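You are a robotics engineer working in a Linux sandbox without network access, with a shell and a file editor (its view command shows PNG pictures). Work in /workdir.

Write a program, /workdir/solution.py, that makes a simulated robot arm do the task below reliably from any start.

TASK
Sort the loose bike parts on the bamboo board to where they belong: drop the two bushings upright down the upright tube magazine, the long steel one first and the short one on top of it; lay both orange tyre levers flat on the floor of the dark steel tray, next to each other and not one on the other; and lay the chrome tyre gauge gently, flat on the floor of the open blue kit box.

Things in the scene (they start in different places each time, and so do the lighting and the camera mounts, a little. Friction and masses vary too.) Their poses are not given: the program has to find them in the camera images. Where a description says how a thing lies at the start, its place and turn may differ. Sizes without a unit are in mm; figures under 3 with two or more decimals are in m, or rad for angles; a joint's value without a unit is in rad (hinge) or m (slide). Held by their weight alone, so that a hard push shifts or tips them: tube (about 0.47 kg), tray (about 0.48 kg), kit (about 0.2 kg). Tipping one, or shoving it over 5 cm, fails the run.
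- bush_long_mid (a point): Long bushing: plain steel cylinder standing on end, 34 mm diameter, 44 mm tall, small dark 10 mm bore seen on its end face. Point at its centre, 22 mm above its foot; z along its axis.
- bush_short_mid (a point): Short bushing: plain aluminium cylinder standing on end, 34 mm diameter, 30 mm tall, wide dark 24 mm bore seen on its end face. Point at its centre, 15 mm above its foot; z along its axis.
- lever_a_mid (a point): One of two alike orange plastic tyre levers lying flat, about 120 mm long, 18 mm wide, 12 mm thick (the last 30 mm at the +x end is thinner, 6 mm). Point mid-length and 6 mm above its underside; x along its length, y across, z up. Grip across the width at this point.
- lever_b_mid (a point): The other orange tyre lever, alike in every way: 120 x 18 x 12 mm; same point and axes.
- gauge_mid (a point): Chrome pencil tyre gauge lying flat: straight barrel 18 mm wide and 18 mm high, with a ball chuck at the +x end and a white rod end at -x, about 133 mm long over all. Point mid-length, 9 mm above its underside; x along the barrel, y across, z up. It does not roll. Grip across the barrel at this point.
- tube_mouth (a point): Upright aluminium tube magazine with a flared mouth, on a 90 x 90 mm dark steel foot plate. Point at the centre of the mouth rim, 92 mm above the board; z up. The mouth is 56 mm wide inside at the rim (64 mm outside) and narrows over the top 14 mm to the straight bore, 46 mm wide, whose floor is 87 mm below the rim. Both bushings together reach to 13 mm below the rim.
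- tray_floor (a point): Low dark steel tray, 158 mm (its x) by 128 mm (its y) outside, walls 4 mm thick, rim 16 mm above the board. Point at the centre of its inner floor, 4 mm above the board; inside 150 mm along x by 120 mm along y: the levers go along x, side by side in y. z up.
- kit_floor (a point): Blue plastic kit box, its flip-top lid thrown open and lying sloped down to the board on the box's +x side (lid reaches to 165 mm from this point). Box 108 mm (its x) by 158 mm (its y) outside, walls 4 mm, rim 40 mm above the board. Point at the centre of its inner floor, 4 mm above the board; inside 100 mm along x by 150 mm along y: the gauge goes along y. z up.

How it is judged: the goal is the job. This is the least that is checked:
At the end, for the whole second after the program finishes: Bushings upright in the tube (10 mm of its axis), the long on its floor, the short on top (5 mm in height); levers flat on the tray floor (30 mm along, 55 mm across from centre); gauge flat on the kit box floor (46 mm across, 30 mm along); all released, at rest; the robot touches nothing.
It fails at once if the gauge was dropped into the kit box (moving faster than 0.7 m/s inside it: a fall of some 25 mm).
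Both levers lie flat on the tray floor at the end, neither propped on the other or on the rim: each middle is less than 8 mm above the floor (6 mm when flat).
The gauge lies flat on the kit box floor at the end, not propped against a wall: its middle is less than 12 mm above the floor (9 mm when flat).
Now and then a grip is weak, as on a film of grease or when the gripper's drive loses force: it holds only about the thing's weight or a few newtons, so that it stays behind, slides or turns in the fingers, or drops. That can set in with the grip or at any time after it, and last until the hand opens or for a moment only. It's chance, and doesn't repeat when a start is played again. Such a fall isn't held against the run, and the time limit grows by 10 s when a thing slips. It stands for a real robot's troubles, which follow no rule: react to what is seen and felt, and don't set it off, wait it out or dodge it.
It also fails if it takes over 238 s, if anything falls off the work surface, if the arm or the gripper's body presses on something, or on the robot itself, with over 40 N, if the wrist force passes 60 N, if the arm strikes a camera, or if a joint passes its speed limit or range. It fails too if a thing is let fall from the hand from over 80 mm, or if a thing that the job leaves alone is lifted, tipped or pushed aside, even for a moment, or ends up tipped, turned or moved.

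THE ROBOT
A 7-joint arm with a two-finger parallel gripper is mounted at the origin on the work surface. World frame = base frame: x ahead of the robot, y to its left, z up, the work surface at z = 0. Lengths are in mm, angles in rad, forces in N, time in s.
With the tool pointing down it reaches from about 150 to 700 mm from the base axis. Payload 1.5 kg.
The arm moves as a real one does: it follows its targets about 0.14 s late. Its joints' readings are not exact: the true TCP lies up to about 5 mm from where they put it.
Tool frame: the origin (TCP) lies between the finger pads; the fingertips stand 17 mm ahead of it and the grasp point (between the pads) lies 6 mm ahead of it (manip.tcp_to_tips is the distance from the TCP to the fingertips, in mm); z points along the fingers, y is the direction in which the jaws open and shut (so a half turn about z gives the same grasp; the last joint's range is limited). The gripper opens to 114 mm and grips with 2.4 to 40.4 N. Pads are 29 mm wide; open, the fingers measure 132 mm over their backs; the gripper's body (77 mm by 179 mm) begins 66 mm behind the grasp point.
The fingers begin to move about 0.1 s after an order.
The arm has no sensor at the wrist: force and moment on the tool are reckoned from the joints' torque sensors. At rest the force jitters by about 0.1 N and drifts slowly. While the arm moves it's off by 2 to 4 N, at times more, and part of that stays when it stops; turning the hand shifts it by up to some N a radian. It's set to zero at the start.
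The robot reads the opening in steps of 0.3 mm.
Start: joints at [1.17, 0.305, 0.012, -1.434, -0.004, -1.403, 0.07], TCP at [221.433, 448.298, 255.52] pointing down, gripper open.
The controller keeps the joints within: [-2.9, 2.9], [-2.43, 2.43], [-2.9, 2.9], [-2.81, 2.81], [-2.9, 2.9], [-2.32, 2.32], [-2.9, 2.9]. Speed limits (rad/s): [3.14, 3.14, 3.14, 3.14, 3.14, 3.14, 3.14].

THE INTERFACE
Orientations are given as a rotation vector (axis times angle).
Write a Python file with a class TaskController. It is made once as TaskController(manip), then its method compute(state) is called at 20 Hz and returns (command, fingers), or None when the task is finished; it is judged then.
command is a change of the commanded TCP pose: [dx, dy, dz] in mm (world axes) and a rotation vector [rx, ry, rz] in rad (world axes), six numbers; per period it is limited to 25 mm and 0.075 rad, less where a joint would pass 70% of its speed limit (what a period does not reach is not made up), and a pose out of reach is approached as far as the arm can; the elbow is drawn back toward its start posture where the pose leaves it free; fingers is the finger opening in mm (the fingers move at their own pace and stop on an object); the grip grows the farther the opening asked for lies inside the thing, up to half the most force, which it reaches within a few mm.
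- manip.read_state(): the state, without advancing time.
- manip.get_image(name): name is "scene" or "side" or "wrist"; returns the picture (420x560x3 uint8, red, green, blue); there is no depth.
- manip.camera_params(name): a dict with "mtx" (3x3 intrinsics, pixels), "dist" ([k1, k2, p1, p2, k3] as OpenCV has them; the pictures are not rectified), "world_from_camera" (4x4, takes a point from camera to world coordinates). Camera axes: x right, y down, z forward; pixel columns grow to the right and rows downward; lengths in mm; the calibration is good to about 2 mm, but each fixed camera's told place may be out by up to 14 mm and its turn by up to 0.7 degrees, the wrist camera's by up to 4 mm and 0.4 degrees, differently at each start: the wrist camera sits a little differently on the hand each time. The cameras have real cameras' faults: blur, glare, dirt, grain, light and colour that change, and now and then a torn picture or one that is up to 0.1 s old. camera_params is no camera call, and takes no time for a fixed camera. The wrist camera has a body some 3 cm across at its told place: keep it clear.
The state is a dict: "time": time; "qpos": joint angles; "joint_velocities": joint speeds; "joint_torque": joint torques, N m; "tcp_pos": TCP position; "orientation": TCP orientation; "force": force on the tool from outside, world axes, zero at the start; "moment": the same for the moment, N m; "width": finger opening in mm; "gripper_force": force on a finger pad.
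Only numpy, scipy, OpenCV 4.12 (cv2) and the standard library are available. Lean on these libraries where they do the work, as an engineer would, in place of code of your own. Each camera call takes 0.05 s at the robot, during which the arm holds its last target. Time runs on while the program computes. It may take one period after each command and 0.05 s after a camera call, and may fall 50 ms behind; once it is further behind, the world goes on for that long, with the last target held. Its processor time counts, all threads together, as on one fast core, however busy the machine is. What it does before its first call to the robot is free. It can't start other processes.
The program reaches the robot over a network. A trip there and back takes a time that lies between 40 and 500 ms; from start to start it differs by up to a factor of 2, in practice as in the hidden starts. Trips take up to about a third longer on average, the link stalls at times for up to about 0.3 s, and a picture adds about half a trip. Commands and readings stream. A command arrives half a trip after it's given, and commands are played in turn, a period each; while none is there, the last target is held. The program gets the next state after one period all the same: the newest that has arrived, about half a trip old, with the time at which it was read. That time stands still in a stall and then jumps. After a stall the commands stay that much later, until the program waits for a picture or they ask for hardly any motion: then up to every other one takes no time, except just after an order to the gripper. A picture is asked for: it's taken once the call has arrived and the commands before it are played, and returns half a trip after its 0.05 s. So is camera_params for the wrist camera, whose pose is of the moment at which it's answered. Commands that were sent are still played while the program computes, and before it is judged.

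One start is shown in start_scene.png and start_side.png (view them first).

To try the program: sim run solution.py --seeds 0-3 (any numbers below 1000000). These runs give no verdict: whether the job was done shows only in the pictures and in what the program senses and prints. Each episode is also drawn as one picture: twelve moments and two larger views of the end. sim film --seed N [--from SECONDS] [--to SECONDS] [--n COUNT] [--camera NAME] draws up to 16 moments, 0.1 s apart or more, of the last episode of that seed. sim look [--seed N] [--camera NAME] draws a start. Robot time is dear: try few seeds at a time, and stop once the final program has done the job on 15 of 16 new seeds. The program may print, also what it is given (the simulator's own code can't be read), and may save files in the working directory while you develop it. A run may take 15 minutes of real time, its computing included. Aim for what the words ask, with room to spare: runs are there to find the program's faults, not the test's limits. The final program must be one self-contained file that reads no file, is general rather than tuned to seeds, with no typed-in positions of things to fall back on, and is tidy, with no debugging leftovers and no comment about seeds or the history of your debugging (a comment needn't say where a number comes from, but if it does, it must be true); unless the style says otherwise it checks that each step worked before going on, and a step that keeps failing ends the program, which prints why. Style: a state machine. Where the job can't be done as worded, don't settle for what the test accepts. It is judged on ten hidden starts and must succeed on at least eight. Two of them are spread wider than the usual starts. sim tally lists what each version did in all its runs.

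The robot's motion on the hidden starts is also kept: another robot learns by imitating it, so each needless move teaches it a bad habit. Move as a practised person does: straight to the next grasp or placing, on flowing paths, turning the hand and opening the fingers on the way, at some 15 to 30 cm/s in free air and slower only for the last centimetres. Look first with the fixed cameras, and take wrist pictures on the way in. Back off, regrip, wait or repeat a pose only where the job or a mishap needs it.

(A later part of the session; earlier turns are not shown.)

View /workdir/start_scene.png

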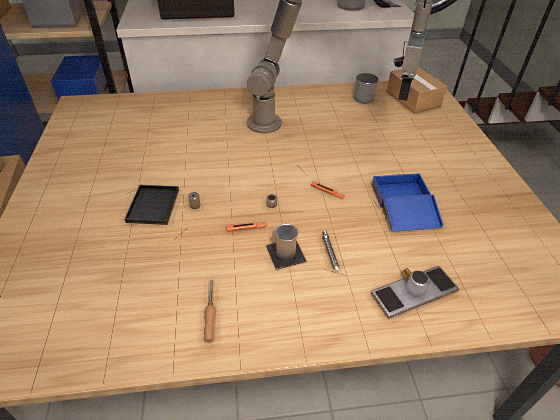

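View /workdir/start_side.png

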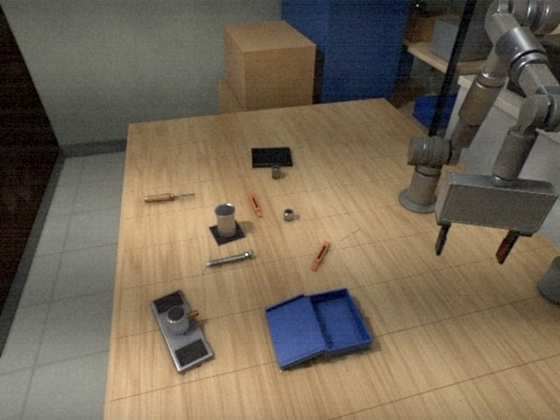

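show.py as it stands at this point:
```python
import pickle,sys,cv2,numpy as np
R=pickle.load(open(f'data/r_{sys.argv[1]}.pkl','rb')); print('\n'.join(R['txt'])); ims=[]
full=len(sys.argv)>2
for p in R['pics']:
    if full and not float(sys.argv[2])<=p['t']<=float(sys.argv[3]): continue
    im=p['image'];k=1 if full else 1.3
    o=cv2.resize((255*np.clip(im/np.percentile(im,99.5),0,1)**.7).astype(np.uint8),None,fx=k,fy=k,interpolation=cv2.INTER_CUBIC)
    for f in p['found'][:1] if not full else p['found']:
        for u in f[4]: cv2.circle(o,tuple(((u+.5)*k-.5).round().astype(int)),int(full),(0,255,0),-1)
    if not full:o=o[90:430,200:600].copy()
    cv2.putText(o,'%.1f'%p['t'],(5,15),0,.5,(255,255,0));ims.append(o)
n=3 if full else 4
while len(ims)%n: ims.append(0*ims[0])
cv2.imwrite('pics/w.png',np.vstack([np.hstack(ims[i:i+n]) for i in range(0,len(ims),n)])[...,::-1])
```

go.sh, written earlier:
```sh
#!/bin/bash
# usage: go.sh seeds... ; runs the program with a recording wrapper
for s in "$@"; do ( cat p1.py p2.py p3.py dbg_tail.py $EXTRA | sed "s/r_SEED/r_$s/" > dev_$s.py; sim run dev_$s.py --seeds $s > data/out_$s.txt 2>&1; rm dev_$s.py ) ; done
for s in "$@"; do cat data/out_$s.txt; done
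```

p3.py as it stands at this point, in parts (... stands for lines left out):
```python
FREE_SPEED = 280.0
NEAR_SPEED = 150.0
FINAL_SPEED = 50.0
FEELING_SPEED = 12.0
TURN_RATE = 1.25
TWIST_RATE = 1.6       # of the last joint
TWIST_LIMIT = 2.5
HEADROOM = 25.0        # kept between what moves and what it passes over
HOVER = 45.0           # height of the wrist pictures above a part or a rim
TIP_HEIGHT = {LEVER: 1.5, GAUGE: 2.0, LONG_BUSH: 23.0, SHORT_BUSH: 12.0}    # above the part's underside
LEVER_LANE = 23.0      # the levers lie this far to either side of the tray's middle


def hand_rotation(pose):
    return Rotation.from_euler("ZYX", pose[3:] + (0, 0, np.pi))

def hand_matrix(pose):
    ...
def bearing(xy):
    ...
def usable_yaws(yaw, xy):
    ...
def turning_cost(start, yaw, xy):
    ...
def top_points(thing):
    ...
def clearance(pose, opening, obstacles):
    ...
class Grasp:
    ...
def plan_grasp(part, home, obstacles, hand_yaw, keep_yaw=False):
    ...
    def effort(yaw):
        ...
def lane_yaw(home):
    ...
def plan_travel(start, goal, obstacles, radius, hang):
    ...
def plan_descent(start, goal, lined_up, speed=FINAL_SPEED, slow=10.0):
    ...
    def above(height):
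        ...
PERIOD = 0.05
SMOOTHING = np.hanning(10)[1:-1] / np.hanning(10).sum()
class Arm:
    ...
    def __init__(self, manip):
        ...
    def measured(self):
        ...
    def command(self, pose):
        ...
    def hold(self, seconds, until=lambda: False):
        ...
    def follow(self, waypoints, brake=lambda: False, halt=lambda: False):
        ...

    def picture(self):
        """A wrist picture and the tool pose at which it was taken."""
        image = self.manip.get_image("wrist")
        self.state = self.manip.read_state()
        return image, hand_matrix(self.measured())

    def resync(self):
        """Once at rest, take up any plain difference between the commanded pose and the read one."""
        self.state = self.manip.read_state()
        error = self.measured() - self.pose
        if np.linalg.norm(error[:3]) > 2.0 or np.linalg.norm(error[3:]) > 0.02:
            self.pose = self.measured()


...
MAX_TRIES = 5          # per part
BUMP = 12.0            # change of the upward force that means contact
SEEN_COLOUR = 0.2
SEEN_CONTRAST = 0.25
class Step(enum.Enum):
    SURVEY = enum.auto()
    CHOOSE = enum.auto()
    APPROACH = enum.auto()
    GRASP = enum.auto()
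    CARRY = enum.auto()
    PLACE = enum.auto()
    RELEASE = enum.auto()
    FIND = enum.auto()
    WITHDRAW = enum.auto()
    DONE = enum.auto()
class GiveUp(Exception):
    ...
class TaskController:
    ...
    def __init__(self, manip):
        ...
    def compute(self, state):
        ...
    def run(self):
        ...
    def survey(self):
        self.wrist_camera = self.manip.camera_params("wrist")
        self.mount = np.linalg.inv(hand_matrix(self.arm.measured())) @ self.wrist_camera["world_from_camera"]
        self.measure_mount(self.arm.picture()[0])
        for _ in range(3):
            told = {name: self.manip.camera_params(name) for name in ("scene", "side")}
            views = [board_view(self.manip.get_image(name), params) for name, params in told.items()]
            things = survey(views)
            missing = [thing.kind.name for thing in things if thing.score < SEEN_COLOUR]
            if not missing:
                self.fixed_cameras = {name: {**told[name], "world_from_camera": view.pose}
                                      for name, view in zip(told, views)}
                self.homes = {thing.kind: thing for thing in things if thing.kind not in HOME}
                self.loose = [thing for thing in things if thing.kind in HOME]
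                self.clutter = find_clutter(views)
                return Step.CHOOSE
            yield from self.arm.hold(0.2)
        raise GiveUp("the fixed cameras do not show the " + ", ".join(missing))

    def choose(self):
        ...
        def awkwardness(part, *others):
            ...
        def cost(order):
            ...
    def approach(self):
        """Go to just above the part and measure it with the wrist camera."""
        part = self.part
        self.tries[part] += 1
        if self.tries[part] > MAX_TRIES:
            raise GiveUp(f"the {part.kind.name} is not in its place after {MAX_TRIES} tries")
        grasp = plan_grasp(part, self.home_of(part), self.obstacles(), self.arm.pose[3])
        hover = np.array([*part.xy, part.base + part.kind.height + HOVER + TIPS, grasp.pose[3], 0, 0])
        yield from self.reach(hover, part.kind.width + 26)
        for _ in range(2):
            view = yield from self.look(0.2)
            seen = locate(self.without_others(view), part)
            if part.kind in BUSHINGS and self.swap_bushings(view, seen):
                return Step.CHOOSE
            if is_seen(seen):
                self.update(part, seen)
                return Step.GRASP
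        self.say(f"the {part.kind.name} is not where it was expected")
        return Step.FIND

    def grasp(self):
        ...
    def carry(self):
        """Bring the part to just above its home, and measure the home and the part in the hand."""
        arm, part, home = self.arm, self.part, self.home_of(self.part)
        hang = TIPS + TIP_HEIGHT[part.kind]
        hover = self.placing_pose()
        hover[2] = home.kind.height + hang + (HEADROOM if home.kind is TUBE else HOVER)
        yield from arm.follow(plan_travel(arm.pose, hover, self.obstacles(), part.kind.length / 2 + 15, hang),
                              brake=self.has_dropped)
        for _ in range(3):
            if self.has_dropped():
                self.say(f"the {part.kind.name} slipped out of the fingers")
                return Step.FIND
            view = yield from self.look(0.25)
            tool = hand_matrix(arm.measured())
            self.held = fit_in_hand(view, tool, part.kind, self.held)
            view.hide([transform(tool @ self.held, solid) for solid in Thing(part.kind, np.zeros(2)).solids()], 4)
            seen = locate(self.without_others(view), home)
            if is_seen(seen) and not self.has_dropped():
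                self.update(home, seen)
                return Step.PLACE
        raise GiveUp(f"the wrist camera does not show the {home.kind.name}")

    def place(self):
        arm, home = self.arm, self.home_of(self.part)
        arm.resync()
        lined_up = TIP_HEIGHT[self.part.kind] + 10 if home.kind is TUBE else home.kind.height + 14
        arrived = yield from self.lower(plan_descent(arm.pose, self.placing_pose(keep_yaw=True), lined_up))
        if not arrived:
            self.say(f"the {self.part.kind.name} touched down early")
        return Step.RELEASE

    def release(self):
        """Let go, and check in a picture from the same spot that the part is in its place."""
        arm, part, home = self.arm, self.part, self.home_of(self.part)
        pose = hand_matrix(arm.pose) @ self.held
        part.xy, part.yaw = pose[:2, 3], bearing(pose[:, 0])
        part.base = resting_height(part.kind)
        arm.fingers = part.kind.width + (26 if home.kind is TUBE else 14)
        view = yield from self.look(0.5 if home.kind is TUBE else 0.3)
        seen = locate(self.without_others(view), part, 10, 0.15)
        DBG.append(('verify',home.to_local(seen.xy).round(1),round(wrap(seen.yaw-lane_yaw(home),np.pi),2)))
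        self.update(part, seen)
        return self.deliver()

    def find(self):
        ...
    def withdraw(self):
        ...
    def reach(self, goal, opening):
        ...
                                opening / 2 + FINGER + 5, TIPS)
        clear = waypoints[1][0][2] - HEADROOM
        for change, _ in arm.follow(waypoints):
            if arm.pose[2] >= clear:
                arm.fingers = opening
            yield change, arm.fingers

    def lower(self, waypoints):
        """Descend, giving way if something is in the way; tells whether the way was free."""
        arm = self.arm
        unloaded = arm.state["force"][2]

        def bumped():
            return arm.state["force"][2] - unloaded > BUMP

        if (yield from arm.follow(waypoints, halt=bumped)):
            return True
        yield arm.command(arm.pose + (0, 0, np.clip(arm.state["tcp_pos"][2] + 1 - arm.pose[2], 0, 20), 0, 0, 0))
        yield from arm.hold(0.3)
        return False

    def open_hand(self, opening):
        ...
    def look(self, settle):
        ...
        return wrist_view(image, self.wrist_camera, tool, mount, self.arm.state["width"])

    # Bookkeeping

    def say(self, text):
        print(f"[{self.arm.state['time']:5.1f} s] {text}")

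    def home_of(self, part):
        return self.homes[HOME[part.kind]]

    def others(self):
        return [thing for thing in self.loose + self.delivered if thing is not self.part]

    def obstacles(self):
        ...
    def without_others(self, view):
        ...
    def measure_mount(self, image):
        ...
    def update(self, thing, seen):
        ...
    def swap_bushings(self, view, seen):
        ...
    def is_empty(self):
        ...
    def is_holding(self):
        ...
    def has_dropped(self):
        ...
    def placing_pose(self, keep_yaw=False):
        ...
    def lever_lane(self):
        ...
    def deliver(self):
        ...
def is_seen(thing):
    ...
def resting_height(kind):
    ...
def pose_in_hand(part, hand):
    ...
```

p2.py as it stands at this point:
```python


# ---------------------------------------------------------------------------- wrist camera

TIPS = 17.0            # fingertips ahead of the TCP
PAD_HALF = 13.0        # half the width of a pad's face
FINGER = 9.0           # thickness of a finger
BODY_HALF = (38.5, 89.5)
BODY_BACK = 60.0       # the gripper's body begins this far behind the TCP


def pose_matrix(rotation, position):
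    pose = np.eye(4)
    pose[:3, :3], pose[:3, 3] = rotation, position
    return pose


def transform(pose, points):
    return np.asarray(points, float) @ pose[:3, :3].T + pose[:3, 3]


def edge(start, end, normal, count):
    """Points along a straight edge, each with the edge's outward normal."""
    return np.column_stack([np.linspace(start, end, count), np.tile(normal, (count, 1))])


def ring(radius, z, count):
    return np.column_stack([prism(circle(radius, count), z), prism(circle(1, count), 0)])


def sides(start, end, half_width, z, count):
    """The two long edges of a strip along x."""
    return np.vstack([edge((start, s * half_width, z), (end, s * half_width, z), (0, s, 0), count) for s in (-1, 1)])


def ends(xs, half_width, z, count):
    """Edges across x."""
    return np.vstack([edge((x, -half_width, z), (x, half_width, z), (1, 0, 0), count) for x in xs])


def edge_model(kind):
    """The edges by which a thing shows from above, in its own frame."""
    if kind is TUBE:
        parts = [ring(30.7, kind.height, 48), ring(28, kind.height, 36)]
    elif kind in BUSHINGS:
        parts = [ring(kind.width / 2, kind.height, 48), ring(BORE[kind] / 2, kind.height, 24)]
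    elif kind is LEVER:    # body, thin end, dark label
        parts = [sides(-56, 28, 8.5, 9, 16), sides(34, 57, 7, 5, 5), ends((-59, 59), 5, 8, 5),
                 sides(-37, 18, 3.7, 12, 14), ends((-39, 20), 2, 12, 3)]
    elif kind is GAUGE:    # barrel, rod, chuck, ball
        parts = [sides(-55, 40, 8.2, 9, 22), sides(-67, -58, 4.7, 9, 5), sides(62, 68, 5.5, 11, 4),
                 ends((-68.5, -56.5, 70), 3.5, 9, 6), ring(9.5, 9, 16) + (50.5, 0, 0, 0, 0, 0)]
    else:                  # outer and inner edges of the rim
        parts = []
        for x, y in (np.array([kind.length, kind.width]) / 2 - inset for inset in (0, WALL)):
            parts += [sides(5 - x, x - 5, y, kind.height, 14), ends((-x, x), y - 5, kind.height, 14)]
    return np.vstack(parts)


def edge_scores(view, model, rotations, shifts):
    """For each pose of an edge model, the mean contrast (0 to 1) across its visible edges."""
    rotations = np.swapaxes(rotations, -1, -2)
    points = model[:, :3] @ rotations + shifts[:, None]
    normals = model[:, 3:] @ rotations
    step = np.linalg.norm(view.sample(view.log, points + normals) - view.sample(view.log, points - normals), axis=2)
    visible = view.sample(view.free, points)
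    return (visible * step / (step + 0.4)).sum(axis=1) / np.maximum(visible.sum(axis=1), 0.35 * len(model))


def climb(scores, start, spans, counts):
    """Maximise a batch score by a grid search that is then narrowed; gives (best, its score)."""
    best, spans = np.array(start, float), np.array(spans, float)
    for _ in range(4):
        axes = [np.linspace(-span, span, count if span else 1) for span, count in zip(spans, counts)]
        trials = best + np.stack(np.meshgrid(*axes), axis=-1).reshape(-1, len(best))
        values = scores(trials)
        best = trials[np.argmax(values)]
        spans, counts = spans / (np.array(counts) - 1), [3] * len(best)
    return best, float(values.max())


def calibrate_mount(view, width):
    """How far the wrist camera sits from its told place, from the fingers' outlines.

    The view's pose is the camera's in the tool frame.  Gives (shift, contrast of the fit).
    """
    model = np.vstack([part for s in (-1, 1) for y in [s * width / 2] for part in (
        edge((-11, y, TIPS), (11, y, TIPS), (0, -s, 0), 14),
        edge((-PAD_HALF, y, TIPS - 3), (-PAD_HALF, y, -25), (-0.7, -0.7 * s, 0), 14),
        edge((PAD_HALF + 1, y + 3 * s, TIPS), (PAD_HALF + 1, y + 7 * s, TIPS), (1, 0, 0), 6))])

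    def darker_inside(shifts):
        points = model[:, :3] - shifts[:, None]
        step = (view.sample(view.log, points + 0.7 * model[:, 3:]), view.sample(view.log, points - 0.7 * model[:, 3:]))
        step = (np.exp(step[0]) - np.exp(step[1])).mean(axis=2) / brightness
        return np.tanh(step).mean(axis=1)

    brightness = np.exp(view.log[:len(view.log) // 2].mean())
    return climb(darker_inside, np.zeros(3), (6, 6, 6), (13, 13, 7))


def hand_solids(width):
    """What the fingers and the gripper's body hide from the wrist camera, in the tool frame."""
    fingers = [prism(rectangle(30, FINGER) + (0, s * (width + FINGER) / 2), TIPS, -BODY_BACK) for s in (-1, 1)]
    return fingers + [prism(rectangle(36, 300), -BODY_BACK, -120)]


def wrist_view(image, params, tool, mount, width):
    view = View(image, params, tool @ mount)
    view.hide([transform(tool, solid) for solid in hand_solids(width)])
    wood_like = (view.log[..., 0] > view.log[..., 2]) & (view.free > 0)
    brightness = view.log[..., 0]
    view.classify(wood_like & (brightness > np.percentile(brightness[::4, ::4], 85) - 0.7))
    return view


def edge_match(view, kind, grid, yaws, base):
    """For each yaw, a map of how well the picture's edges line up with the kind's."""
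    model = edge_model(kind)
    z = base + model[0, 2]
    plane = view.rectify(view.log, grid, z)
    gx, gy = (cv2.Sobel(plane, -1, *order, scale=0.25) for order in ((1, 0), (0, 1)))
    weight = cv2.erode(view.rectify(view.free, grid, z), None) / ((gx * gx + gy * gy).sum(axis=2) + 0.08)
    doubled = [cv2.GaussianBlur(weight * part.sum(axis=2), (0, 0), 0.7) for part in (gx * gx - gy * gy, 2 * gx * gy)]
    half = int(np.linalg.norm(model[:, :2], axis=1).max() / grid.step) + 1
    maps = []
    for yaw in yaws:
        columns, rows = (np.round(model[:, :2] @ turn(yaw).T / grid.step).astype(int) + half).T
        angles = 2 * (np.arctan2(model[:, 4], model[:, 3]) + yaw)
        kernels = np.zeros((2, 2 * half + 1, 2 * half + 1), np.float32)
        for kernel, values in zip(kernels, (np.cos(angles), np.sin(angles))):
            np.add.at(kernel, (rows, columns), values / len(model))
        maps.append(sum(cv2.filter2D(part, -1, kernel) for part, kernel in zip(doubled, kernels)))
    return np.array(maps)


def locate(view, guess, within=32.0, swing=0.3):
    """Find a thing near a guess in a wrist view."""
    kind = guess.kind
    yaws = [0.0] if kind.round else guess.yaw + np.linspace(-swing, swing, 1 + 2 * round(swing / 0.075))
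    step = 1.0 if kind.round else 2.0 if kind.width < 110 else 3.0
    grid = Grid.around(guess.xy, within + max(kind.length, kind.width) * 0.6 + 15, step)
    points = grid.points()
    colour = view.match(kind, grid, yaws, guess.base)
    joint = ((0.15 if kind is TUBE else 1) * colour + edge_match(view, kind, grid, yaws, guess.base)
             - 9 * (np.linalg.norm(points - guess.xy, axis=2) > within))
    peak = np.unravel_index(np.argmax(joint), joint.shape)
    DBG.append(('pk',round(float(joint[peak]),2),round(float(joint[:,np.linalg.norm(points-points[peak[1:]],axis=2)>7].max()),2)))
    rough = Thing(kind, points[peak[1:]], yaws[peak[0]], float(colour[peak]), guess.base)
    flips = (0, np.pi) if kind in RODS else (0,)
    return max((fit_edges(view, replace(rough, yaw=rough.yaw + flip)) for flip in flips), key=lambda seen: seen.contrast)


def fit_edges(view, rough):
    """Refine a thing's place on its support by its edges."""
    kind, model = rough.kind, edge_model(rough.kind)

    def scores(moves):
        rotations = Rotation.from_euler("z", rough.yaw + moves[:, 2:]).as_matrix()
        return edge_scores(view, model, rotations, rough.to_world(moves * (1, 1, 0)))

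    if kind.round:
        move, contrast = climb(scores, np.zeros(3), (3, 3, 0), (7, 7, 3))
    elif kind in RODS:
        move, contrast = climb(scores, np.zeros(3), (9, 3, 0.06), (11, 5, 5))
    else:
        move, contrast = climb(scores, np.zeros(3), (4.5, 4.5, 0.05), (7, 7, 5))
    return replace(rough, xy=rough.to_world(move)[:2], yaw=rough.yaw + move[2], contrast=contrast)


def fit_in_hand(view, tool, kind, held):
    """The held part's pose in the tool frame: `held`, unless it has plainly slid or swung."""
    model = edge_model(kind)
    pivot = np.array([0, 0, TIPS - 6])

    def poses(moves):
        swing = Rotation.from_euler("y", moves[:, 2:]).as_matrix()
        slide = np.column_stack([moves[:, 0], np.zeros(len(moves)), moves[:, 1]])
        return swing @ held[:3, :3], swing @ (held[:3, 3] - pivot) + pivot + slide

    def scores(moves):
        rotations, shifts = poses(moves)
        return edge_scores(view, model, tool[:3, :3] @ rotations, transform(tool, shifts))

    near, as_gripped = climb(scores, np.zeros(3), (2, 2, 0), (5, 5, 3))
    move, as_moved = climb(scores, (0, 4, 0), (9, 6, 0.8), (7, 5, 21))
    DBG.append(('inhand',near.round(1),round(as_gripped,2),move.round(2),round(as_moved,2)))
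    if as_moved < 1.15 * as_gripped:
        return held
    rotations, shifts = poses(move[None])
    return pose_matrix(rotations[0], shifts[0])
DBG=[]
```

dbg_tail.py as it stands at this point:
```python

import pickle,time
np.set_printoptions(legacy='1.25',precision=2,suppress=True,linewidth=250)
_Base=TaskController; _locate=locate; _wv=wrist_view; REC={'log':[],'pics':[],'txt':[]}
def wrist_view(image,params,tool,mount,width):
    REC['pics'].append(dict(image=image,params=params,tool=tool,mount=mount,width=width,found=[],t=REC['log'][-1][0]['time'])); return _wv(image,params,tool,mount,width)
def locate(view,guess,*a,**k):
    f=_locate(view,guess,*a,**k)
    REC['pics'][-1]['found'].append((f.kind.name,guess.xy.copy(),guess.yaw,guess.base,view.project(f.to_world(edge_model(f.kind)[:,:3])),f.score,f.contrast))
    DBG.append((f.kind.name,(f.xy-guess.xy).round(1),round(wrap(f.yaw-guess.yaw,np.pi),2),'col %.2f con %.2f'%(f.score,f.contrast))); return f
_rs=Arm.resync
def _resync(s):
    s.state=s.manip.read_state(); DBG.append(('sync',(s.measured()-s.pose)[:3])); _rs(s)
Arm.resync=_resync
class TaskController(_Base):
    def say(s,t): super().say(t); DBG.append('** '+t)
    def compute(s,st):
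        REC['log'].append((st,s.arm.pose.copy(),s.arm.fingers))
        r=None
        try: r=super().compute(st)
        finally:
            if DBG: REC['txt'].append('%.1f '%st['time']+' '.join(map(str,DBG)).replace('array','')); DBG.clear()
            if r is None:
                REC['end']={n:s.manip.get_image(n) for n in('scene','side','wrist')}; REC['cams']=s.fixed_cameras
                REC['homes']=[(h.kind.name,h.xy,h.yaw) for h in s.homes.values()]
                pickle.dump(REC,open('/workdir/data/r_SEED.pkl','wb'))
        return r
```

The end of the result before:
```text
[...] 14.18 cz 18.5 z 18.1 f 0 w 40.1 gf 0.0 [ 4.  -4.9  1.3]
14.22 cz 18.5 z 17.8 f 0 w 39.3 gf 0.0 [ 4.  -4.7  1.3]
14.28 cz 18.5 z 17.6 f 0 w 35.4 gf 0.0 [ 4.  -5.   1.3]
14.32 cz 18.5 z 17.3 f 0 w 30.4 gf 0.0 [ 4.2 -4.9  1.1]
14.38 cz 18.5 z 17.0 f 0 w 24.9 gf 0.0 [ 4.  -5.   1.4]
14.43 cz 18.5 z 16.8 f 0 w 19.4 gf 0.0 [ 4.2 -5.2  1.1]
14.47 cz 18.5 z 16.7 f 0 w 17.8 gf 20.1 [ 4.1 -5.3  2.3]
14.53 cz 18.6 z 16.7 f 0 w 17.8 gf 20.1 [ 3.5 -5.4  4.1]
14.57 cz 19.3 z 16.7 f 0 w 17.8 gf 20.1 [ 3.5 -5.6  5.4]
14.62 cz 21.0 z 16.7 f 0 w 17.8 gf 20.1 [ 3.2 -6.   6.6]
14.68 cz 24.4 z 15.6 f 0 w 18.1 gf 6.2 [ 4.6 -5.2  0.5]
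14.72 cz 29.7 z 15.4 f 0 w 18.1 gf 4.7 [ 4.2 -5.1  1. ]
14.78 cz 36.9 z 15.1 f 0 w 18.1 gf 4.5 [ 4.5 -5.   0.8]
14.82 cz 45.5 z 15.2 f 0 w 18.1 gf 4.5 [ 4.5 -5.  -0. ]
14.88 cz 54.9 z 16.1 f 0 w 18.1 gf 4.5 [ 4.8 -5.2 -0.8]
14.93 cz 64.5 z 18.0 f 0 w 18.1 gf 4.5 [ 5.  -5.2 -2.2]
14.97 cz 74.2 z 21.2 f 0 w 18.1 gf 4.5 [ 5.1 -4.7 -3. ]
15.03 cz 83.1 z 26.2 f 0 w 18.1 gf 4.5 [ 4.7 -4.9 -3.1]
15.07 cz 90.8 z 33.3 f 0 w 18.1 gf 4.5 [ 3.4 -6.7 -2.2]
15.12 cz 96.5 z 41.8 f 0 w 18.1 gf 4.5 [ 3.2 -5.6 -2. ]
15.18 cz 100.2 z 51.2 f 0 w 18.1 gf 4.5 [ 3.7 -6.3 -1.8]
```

```bash
cd /workdir; cat > cl.py <<'E'
import pickle,numpy as np,sys
np.set_printoptions(precision=1,suppress=True,linewidth=200)
L=pickle.load(open(f'/workdir/data/r_{sys.argv[1]}.pkl','rb'))['log']
for i in range(1,len(L)-20):
    if (L[i][2]==0)!=(L[i-1][2]==0):
        print('close' if L[i][2]==0 else 'open','%.1f'%L[i][0]['time'],L[i][1][:3])
        for k in range(3): print('  ','xyz'[k],np.array([l[0]['tcp_pos'][k]-L[i][1][k] for l in L[i:i+20]]))
        print('   F',np.array([l[0]['force'][2] for l in L[i:i+20]]))
print([(round(l[0]['time'],1),round(l[0]['gripper_force'])) for l in L if l[2]==0 and .5<l[0]['gripper_force']<18])
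E
python3 cl.py 0
```

```text
close 5.6 [363.5 247.3  40. ]
   x [1.3 1.2 1.1 1.  0.9 0.8 0.7 0.6 0.6 0.6 0.7 0.7 0.7 0.7 0.7 0.7 0.7 0.7 0.7 0.6]
   y [-2.8 -2.5 -2.2 -1.9 -1.6 -1.4 -1.2 -1.1 -1.1 -1.1 -1.1 -1.1 -1.1 -1.1 -1.1 -1.1 -1.1 -1.1 -1.1 -1.1]
   z [ 4.7  2.6  1.1  0.3 -0.3 -0.5 -0.7 -0.7 -0.8 -0.9 -0.9 -0.9 -0.9 -0.9 -0.9 -0.9 -0.9 -0.9 -0.9 -0.4]
   F [ 0.1  0.4  0.5  0.3  0.2  0.4  0.3  0.4  0.3  0.3  0.7  1.1  1.3  1.9  2.9  3.5  4.   4.8  0.  -2.5]
open 9.7 [529.5 484.7 130.4]
   x [-0.5 -1.2 -1.3 -1.2 -1.1 -0.9 -0.7 -0.3  0.3  0.9  1.2  1.1  0.9  0.7  0.6  0.6  0.5  0.4  0.2  0. ]
   y [ 3.4  2.4  1.9  1.5  1.   0.4 -1.  -2.  -2.6 -3.2 -2.3 -2.1 -1.8 -1.6 -1.5 -1.5 -1.4 -1.3 -1.3 -1.3]
   z [-1.1 -1.1 -1.1 -1.  -1.  -1.1 -1.6 -1.8 -1.8 -1.9 -1.9 -1.9 -1.9 -1.9 -1.9 -1.9 -1.9 -1.3  0.2  2.9]
   F [ 1.3  1.6  2.3  2.5  2.8  1.4  0.5  0.9  0.9  0.8  0.4  0.6  0.3  0.3  0.4  0.6  0.6 -0.2 -1.3 -2.3]
close 14.0 [545.3 292.4  18.5]
   x [ 0.6  0.6  0.6  0.7  0.7  0.7  0.6  0.6  0.5  0.4  0.5  0.5  0.5  0.5  0.6  0.5  0.5  0.4  0.2 -0.1]
   y [-1.8 -1.6 -1.4 -1.3 -1.2 -1.2 -1.2 -1.2 -1.3 -1.3 -1.3 -1.3 -1.3 -1.3 -1.  -1.1 -1.1 -1.1 -1.2 -1.5]
   z [ 3.4  1.7  0.6 -0.  -0.4 -0.7 -0.9 -1.2 -1.5 -1.7 -1.8 -1.8 -1.8 -1.8 -2.9 -3.1 -3.4 -3.3 -2.4 -0.5]
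   F [ 1.5  0.8  0.8  1.   1.3  1.3  1.3  1.1  1.4  1.1  2.3  4.1  5.4  6.6  0.5  1.   0.8 -0.  -0.8 -2.2]
open 17.7 [702.5 140.9  23. ]
   x [ 1.   0.9  0.9  0.9  0.9  0.9  0.7  0.7  0.7  0.7  0.6  0.6  0.6  0.3 -1.2 -2.8 -3.6 -3.6 -2.6 -1.1]
   y [-3.7 -3.2 -2.6 -2.2 -1.9 -1.7 -1.2 -1.2 -1.2 -1.2 -1.2 -1.  -0.8 -0.7 -0.9 -1.  -1.  -1.  -1.  -0.9]
   z [ 2.9  1.4  0.4 -0.1 -0.3 -0.4 -0.5 -0.5 -0.6 -0.7 -0.8 -0.9 -0.9 -0.9 -0.9 -0.4  2.3 10.2 19.5 29.3]
   F [-0.9 -0.8 -0.7 -0.9 -0.8 -0.5 -0.6 -0.5 -0.3 -0.2 -0.2 -0.1 -0.6 -0.6 -1.3 -2.9 -3.9 -3.8 -3.2 -2.4]
close 21.6 [654.4 -93.5  18.5]
   x [0.5 0.6 0.6 0.7 0.7 0.8 0.8 0.8 0.8 0.8 0.7 0.8 0.7 0.7 0.8 0.8 0.7 0.7 0.7 0.4]
   y [-1.2 -1.2 -1.3 -1.3 -1.4 -1.4 -1.4 -1.3 -1.3 -1.3 -1.3 -1.3 -1.3 -1.3 -1.3 -1.3 -1.3 -1.3 -1.3 -1.2]
   z [ 3.6  1.6  0.5 -0.  -0.3 -0.4 -0.5 -0.6 -0.6 -0.7 -0.7 -0.7 -0.7 -0.7 -0.7 -0.7 -0.7 -0.7 -0.7 -0.7]
   F [-0.6 -0.9 -0.5 -0.3 -0.2  0.1 -0.  -0.  -0.1  0.2  0.1  0.3  0.3  0.5  0.5  0.7  0.6  0.3  0.6  0.4]
open 25.3 [708.1  94.9  23.3]
   x [ 0.5  0.5  0.6  0.7  0.8  0.8  0.8  0.7  0.6  0.6  0.6  0.6  0.6  0.5  0.1 -1.6 -3.3 -3.9 -2.2 -0. ]
   y [-1.2 -1.3 -1.3 -1.3 -1.3 -1.3 -1.3 -1.3 -1.3 -1.3 -1.3 -1.3 -1.3 -1.2 -1.3 -1.6 -2.1 -2.8 -3.  -2.9]
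   z [ 2.5  1.1  0.3 -0.1 -0.4 -0.4 -0.5 -0.7 -0.9 -1.  -1.  -1.  -1.  -1.  -1.  -0.2  3.4 10.4 19.6 29.5]
   F [-0.4 -0.3  0.3  0.1  0.7  0.5  0.8  1.   1.5  1.2  1.2  1.2  1.3  0.7  0.5 -0.8 -2.2 -2.2 -2.2 -2. ]
close 29.7 [571.   80.9  19. ]
   x [0.6 0.6 0.7 0.7 0.8 0.8 0.8 0.7 0.6 0.5 0.5 0.5 0.5 0.6 0.6 0.6 0.6 0.6 0.6 0.6]
   y [-1.2 -1.3 -1.3 -1.3 -1.3 -1.3 -1.3 -1.3 -1.3 -1.3 -1.3 -1.3 -1.3 -1.3 -1.3 -1.3 -1.3 -1.3 -1.3 -1.3]
   z [ 5.3  3.   1.4  0.5 -0.1 -0.4 -0.7 -1.  -1.3 -1.4 -1.4 -1.4 -1.4 -1.7 -1.7 -1.7 -1.7 -1.7 -1.7 -1.7]
   F [-0.6 -0.3 -0.   0.3  0.3  0.6  0.3  0.4  0.4  0.7  0.7  0.7  0.7  7.7  7.3  7.4  7.5  7.6  7.8  7.6]
open 34.9 [ 506.2 -374.    23. ]
   x [ 0.9  0.9  0.8  0.8  0.8  0.8  0.4  0.4  0.4  0.5  0.5  0.5  0.5  0.4  0.2 -0.5 -1.7 -2.9 -1.6 -0.2]
   y [-0.5 -0.8 -1.  -1.2 -1.3 -1.4 -1.3 -1.2 -1.2 -1.2 -1.2 -1.2 -1.2 -1.1 -0.9 -0.4  0.5  1.2  0.1 -0.9]
   z [ 3.5  1.8  0.7  0.  -0.3 -0.5 -1.6 -1.6 -1.7 -1.7 -1.7 -1.7 -1.8 -1.8 -1.   1.7  5.6 12.4 22.5 31.9]
   F [ 0.1 -0.2 -0.4 -0.2 -0.3  0.1  0.3  0.5  0.3  0.1  0.6  0.4  0.3  0.1 -1.  -1.4 -0.9 -1.8 -1.6 -1.7]
close 38.8 [ 403.5 -254.7   29. ]
   x [0.8 0.8 0.8 0.8 0.8 0.8 0.8 0.7 0.7 0.7 0.6 0.6 0.6 0.6 0.6 0.6 0.6 0.6 0.6 0.4]
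   y [-1.1 -1.1 -1.2 -1.3 -1.3 -1.4 -1.4 -1.4 -1.4 -1.4 -1.4 -1.4 -1.4 -1.4 -1.4 -1.4 -1.4 -1.4 -1.4 -1.1]
   z [ 4.6  2.9  1.2  0.4 -0.1 -0.4 -0.5 -0.6 -0.7 -0.7 -0.7 -0.7 -0.7 -0.7 -0.7 -0.7 -0.7 -0.7 -0.7 -0.5]
   F [-0.  -0.  -0.2  0.3  0.2  0.3  0.6  0.6  0.2  0.1  0.9  0.8  0.8  0.8  0.9  1.1  0.8  0.8  0.6 -1.5]
open 44.4 [533.9 455.8 150. ]
   x [ 1.6  1.7  1.8  2.   2.2  2.4  0.9  0.4  0.8  1.  -1.2 -1.4 -1.6 -1.7 -1.8 -1.9 -2.  -2.3 -2.1 -1.8]
   y [11.1  9.8  9.1  7.   5.6  4.5  3.   1.2  1.1 -0.1  1.6  1.8  2.   2.2  2.3  2.3  2.2  1.8  1.5  1.4]
   z [ 8.1  8.2  8.2  7.7  7.6  7.1  3.8  1.9  1.1  0.4 -1.1 -1.1 -1.1 -1.1 -1.1 -1.1 -1.1 -0.4  1.6  4.9]
   F [16.7 16.   9.5  9.7 10.8  2.8 -0.5 -0.1 -0.4  0.2 -0.7 -0.9 -0.9 -1.1 -0.8 -0.9 -1.2 -2.  -2.2 -2.9]
[(14.7, 6), (14.7, 5), (14.8, 5), (14.8, 5), (14.9, 5), (14.9, 5), (15.0, 5), (15.0, 5), (15.1, 5), (15.1, 5), (15.2, 5), (15.2, 5), (15.3, 5), (15.3, 5), (15.4, 5), (15.4, 5), (15.5, 5), (15.5, 5), (15.6, 5), (15.6, 5), (15.7, 5), (15.7, 5), (15.8, 5), (15.8, 5), (15.9, 5), (15.9, 5), (16.0, 5), (16.0, 5), (16.1, 5), (16.1, 5), (16.2, 5), (16.2, 5), (16.3, 5), (16.7, 5), (16.7, 5), (16.8, 5), (16.8, 5), (16.9, 5), (16.9, 5), (17.0, 5), (17.0, 5), (17.1, 5), (17.1, 5), (17.2, 5), (17.2, 5), (17.3, 5), (17.3, 5), (17.4, 5), (17.4, 5), (17.5, 5), (17.5, 5), (17.6, 5), (17.6, 5), (17.7, 5)]
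```

```bash
cd /workdir; python3 - <<'E'
s=open('p3.py').read()
s=s.replace('''    def resync(self):
        """Once at rest, take up any plain difference between the commanded pose and the read one."""''','''    def resync(self, tolerance=5.0):
        """Once at rest, take up any plain difference between the commanded pose and the read one."""''').replace("> 2.0 or np.linalg.norm(error[3:]) > 0.02","> tolerance or np.linalg.norm(error[3:]) > 0.04")
s=s.replace('''        self.measure_mount(self.arm.picture()[0])
''','''        self.measure_mount(self.arm.picture()[0])
        yield from self.arm.hold(PERIOD)    # the arm settles on its first target during the survey
''').replace('''find_clutter(views)
''','''find_clutter(views)
                self.arm.resync(0.0)
''')
s=s.replace("GAUGE: 2.0, LONG","GAUGE: 2.5, LONG")
s=s.replace("(HEADROOM if home.kind is TUBE else HOVER)","(HEADROOM + 10 if home.kind is TUBE else HOVER)")
s=s.replace("seen = locate(self.without_others(view), home)","seen = locate(self.without_others(view), home, 45)")
s=s.replace('''        lined_up = TIP_HEIGHT[self.part.kind] + 10 if home.kind is TUBE else home.kind.height + 14
        arrived = yield from self.lower(plan_descent(arm.pose, self.placing_pose(keep_yaw=True), lined_up))
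        if not arrived:
            self.say(f"the {self.part.kind.name} touched down early")
        return''','''        goal = self.placing_pose(keep_yaw=True)
        lined_up = (TIP_HEIGHT[self.part.kind] if home.kind is TUBE else home.kind.height) + 14
        yield from self.lower(plan_descent(arm.pose, goal, lined_up), 0.2 if home.kind is TUBE else 0.05)
        if arm.pose[2] > goal[2] + 7 and self.is_holding():
            self.say(f"the {self.part.kind.name} met something on its way into the {home.kind.name}")
            self.count_try()
            return Step.CARRY
        return''')
s=s.replace('''        self.tries[part] += 1
        if self.tries[part] > MAX_TRIES:
            raise GiveUp(f"the {part.kind.name} is not in its place after {MAX_TRIES} tries")
''','''        self.count_try()
''').replace('''    def home_of(self''','''    def count_try(self):
        self.tries[self.part] += 1
        if self.tries[self.part] > MAX_TRIES:
            raise GiveUp(f"the {self.part.kind.name} is not in its place after {MAX_TRIES} tries")

    def home_of(self''')
s=s.replace("def lower(self, waypoints):","def lower(self, waypoints, settle=0.0):").replace('''halt=bumped)):
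''','''halt=bumped)) and not (yield from arm.hold(settle, bumped)):
''')
s=s.replace('''        seen = locate(self.without_others(view), part, 10, 0.15)
''','''        if home.kind is TUBE:
            view.free *= view.silhouette([home.to_world(prism(circle(26), TUBE.height))])
            part.xy = home.xy
        seen = locate(self.without_others(view), part, 9, 0.15, 0.0)
        if home.kind is TUBE:
            k=BUSHINGS[part.kind is LONG_BUSH]; locate(view, replace(part,kind=k,base=resting_height(k)), 9, 0.15, 0.0)
''')
open('p3.py','w').write(s)
s=open('p2.py').read()
s=s.replace("swing=0.3):","swing=0.3, colour_weight=1.0):").replace("(0.15 if kind is TUBE else 1) * colour","(0.15 if kind is TUBE else colour_weight) * colour")
s='\n'.join(l for l in s.split('\n') if "('pk'" not in l)
open('p2.py','w').write(s)
s=open('dbg_tail.py').read()
s=s.replace("def _resync(s):","def _resync(s,*a):").replace("_rs(s)","_rs(s,*a)")
s=s.replace("                pickle.dump","""                w=[(round(l[0]['time'],1),round(l[0]['gripper_force'])) for l in REC['log'] if l[2]==0 and .5<l[0]['gripper_force']<15]
                print('weak',[a for a,b in zip(w,[(0,0)]+w) if a[0]-b[0]>1],len(w))
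                pickle.dump""")
open('dbg_tail.py','w').write(s)
E
./go.sh 1 2 3 20; python3 show.py 1
```

View /workdir/pics/w.png

```text
seed 1: ran (22.34 s, 1.76 s of it while the program computed)
  peaks (forces smoothed over 0.04 s; joint_speed as a share of its limit): {'wrist_N': 7.36, 'joint_speed': 0.46}
  printed:
    [ 11.8 s] the tyre lever is in the tray
    [ 19.7 s] giving up in step CARRY: the wrist camera does not show the tube
    weak [] 0
seed 1 drawn, picture: /workdir/pics/film_28_1.png
1 run
seed 2: ran (30.01 s, 1.7 s of it while the program computed)
  peaks (forces smoothed over 0.04 s; joint_speed as a share of its limit): {'wrist_N': 2.53, 'joint_speed': 0.3}
  printed:
    [ 12.6 s] the tyre lever is in the tray
    [ 17.6 s] the long bushing slipped out of the fingers
    [ 27.2 s] giving up in step CARRY: the wrist camera does not show the tube
    weak [(16.7, 5)] 11
seed 2 drawn, picture: /workdir/pics/film_29_2.png
1 run
seed 3: ran (22.6 s, 1.7 s of it while the program computed)
  peaks (forces smoothed over 0.04 s; joint_speed as a share of its limit): {'wrist_N': 4.79, 'joint_speed': 0.31}
  printed:
    [ 10.8 s] the tyre lever is in the tray
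    [ 19.9 s] giving up in step CARRY: the wrist camera does not show the tube
    weak [(16.3, 12)] 1
seed 3 drawn, picture: /workdir/pics/film_30_3.png
1 run
seed 20: ran (22.48 s, 1.81 s of it while the program computed)
  peaks (forces smoothed over 0.04 s; joint_speed as a share of its limit): {'wrist_N': 3.99, 'joint_speed': 0.48}
  printed:
    [ 12.0 s] the tyre gauge is in the kit box
    [ 19.8 s] giving up in step CARRY: the wrist camera does not show the tube
    weak [] 0
seed 20 drawn, picture: /workdir/pics/film_31_20.png
1 run
0.0 ('mount', ([2.12, 2.38, 1.  ]), 0.57)
0.6 ('sync', ([0.03, 0.03, 0.06]))
5.1 ('mount', ([2.38, 2.38, 0.25]), 0.46) ('tyre lever', ([-9.3,  2.7]), 0.0, 'col 0.84 con 0.53') ('grasp', Grasp(pose=([511.97, 181.54,  18.5 ,   0.92,   0.  ,   0.  ]), opening=40, awkwardness=0.0, clearance=34.60015818790606)) ('sync', ([ 2.64, -1.76,  0.5 ]))
9.5 ('inhand', ([-0.6,  1.8,  0. ]), 0.73, ([-0.75,  2.5 ,  0.01]), 0.73) ('tray', ([ 0.8, -1.5]), -0.04, 'col 0.59 con 0.47') ('sync', ([ 2.79, -2.16,  0.5 ]))
11.4 ('mount', ([ 4.25,  1.75, -3.25]), 0.23) ('tyre lever', ([ 2.9, -2. ]), -0.0, 'col 0.21 con 0.68') ('verify', ([ 3. , 21.2]), -0.0) ** the tyre lever is in the tray
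14.1 ('mount', ([2.25, 2.38, 0.75]), 0.47) ('long bushing', ([-1.5, -0.6]), 0.0, 'col 0.93 con 0.55') ('short bushing', ([-5.2, -0.6]), 0.0, 'col 0.97 con 0.37') ('grasp', Grasp(pose=([598.11, 114.97,  40.  ,  -0.04,   0.  ,   0.  ]), opening=56, awkwardness=0.0, clearance=28.08427438338365)) ('sync', ([ 2.45, -1.41,  0.5 ]))
17.9 ('inhand', ([-0.8,  2.9,  0. ]), 0.61, ([-1.88,  5.88,  0.05]), 0.64) ('tube', ([-3.6, -2.6]), 0.0, 'col 0.09 con 0.69')
18.6 ('inhand', ([-0.8,  2.9,  0. ]), 0.6, ([-1.88,  5.88,  0.05]), 0.63) ('tube', ([-3.4,  0.5]), 0.0, 'col 0.10 con 0.70')
19.3 ('inhand', ([-0.8,  2.9,  0. ]), 0.61, ([-1.88,  5.88,  0.05]), 0.63) ('tube', ([-3.4,  0.3]), 0.0, 'col 0.10 con 0.70') ** giving up in step CARRY: the wrist camera does not show the tube
```

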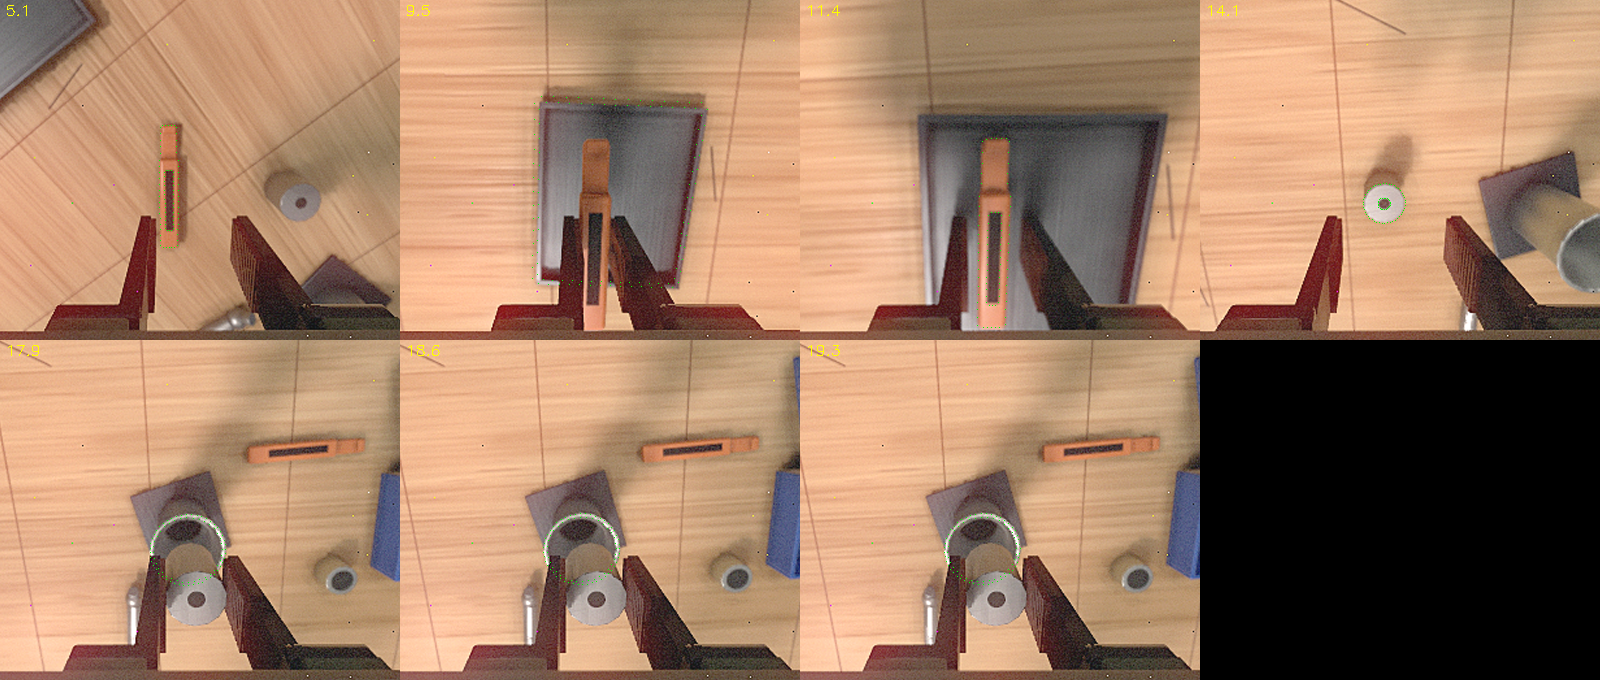

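```bash
cd /workdir; python3 show.py 2 13 24; python3 - <<'E'
import pickle,numpy as np
L=pickle.load(open('/workdir/data/r_2.pkl','rb'))['log']
for st,p,f in L:
    if 16.4<st['time']<17.7: print('%.2f cz %.1f z %.1f f %.0f w %.1f gf %.1f'%(st['time'],p[2],st['tcp_pos'][2],f,st['width'],st['gripper_force']),st['force'].round(1))
E
```

View /workdir/pics/w.png

```text
0.0 ('mount', ([ 3.62, -1.  ,  0.  ]), 0.46)
0.6 ('sync', ([0.04, 0.03, 0.06]))
5.2 ('mount', ([ 3.62, -0.88, -0.25]), 0.44) ('tyre lever', ([-12.6, -12.6]), -0.03, 'col 0.57 con 0.47') ('grasp', Grasp(pose=([616.31, 327.53,  18.5 ,   1.54,   0.  ,   0.  ]), opening=40, awkwardness=0.0, clearance=23.31809726818425)) ('sync', ([ 2.48, -2.36,  0.94]))
10.3 ('inhand', ([-1.6,  2.9,  0. ]), 0.67, ([-2.25,  3.62, -0.03]), 0.67) ('tray', ([-9.6, -8.7]), 0.04, 'col 0.61 con 0.48') ('sync', ([ 3.07, -2.12,  0.42]))
12.2 ('mount', ([-1.25, -5.  ,  7.75]), 0.04) ('tyre lever', ([ 1.9, -1.4]), -0.01, 'col 0.39 con 0.67') ('verify', ([-2.2, 23.9]), -0.01) ** the tyre lever is in the tray
14.3 ('mount', ([ 3.25, -0.75,  0.75]), 0.43) ('long bushing', ([ 2. , -3.4]), 0.0, 'col 0.91 con 0.47') ('short bushing', ([-4.9, -0.1]), 0.0, 'col 0.95 con 0.29') ('grasp', Grasp(pose=([542.84, 237.04,  40.  ,  -0.22,   0.  ,   0.  ]), opening=56, awkwardness=0.0, clearance=45.212317279680775)) ('sync', ([ 2.71, -2.01,  0.61]))
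17.6 ** the long bushing slipped out of the fingers
17.9 ('long bushing', ([-1.9, -4.1]), 0.0, 'col 0.90 con 0.51')
19.4 ('long bushing', ([-0.5,  3.9]), 0.0, 'col 0.91 con 0.47') ('grasp', Grasp(pose=([540.33, 232.94,  40.  ,  -0.22,   0.  ,   0.  ]), opening=56, awkwardness=0.0, clearance=40.71635126945566)) ('sync', ([ 2.95, -2.32,  0.55]))
25.4 ('inhand', ([-0.6,  2.9,  0. ]), 0.55, ([-1.88,  5.88,  0.05]), 0.59) ('tube', ([-11. , -18.6]), 0.0, 'col 0.02 con 0.68')
26.1 ('inhand', ([-0.6,  2.9,  0. ]), 0.55, ([-1.88,  5.88,  0.05]), 0.58) ('tube', ([-13.4, -20.6]), 0.0, 'col 0.01 con 0.68')
26.8 ('inhand', ([-0.6,  2.9,  0. ]), 0.55, ([-1.88,  5.88,  0.05]), 0.58) ('tube', ([-12.1, -19.1]), 0.0, 'col 0.00 con 0.68') ** giving up in step CARRY: the wrist camera does not show the tube
16.43 cz 40.0 z 40.3 f 0 w 34.6 gf 0.5 [-2.1 -0.9  3.1]
16.48 cz 40.0 z 40.3 f 0 w 33.5 gf 20.2 [-1.7 -0.9  2.5]
16.53 cz 40.1 z 40.3 f 0 w 33.5 gf 20.2 [-1.9 -0.8  3.3]
16.58 cz 40.8 z 40.3 f 0 w 33.5 gf 20.2 [-2.  -0.8  3.7]
16.63 cz 42.5 z 40.2 f 0 w 33.5 gf 20.2 [-2.1 -0.7  4. ]
16.68 cz 45.9 z 40.0 f 0 w 33.8 gf 5.1 [-1.8 -1.   2.7]
16.73 cz 51.2 z 39.9 f 0 w 33.8 gf 3.2 [-1.8 -1.   2.4]
16.77 cz 58.4 z 39.8 f 0 w 33.8 gf 3.0 [-1.7 -1.   2.3]
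16.83 cz 67.0 z 39.7 f 0 w 33.8 gf 3.0 [-1.6 -1.   2.4]
16.88 cz 76.1 z 39.7 f 0 w 33.8 gf 3.0 [-1.9 -1.2  2.4]
16.93 cz 84.9 z 39.7 f 0 w 33.8 gf 3.0 [-1.8 -0.8  2.1]
16.98 cz 92.4 z 39.6 f 0 w 33.8 gf 3.0 [-0.8 -0.5  1.2]
17.03 cz 98.2 z 40.1 f 0 w 33.8 gf 3.0 [-0.8 -0.8 -1.4]
17.07 cz 102.2 z 42.0 f 0 w 33.8 gf 3.0 [-1.1 -1.1 -1.5]
17.12 cz 104.8 z 46.9 f 0 w 33.8 gf 3.0 [-2.  -0.9 -3. ]
17.18 cz 106.7 z 55.7 f 0 w 33.5 gf 2.9 [-2.7 -1.4 -2.9]
17.23 cz 108.4 z 64.5 f 0 w 23.3 gf 0.0 [-2.  -1.  -2.3]
17.28 cz 110.0 z 73.4 f 0 w 12.1 gf 0.0 [-1.4 -1.2 -1.7]
17.32 cz 111.5 z 80.3 f 0 w 5.0 gf 0.0 [-2.4  0.6 -1.4]
17.38 cz 112.7 z 87.7 f 0 w 1.8 gf 0.0 [-2.2  0.4 -1.4]
17.43 cz 113.5 z 94.8 f 0 w 0.5 gf 0.0 [-1.8 -0.2 -1.7]
17.48 cz 114.0 z 101.2 f 0 w 0.5 gf 0.0 [-0.3  0.7 -1.8]
17.52 cz 114.2 z 104.3 f 0 w 0.5 gf 0.0 [-1.5  0.8 -0.8]
17.57 cz 114.2 z 106.9 f 0 w 0.5 gf 0.0 [-1.4 -0.  -0.5]
17.62 cz 114.2 z 109.1 f 60 w 0.5 gf 0.0 [-0.7 -0.7 -0.5]
17.68 cz 114.2 z 111.2 f 60 w 0.5 gf 0.0 [-1.5  0.1 -0.6]
```

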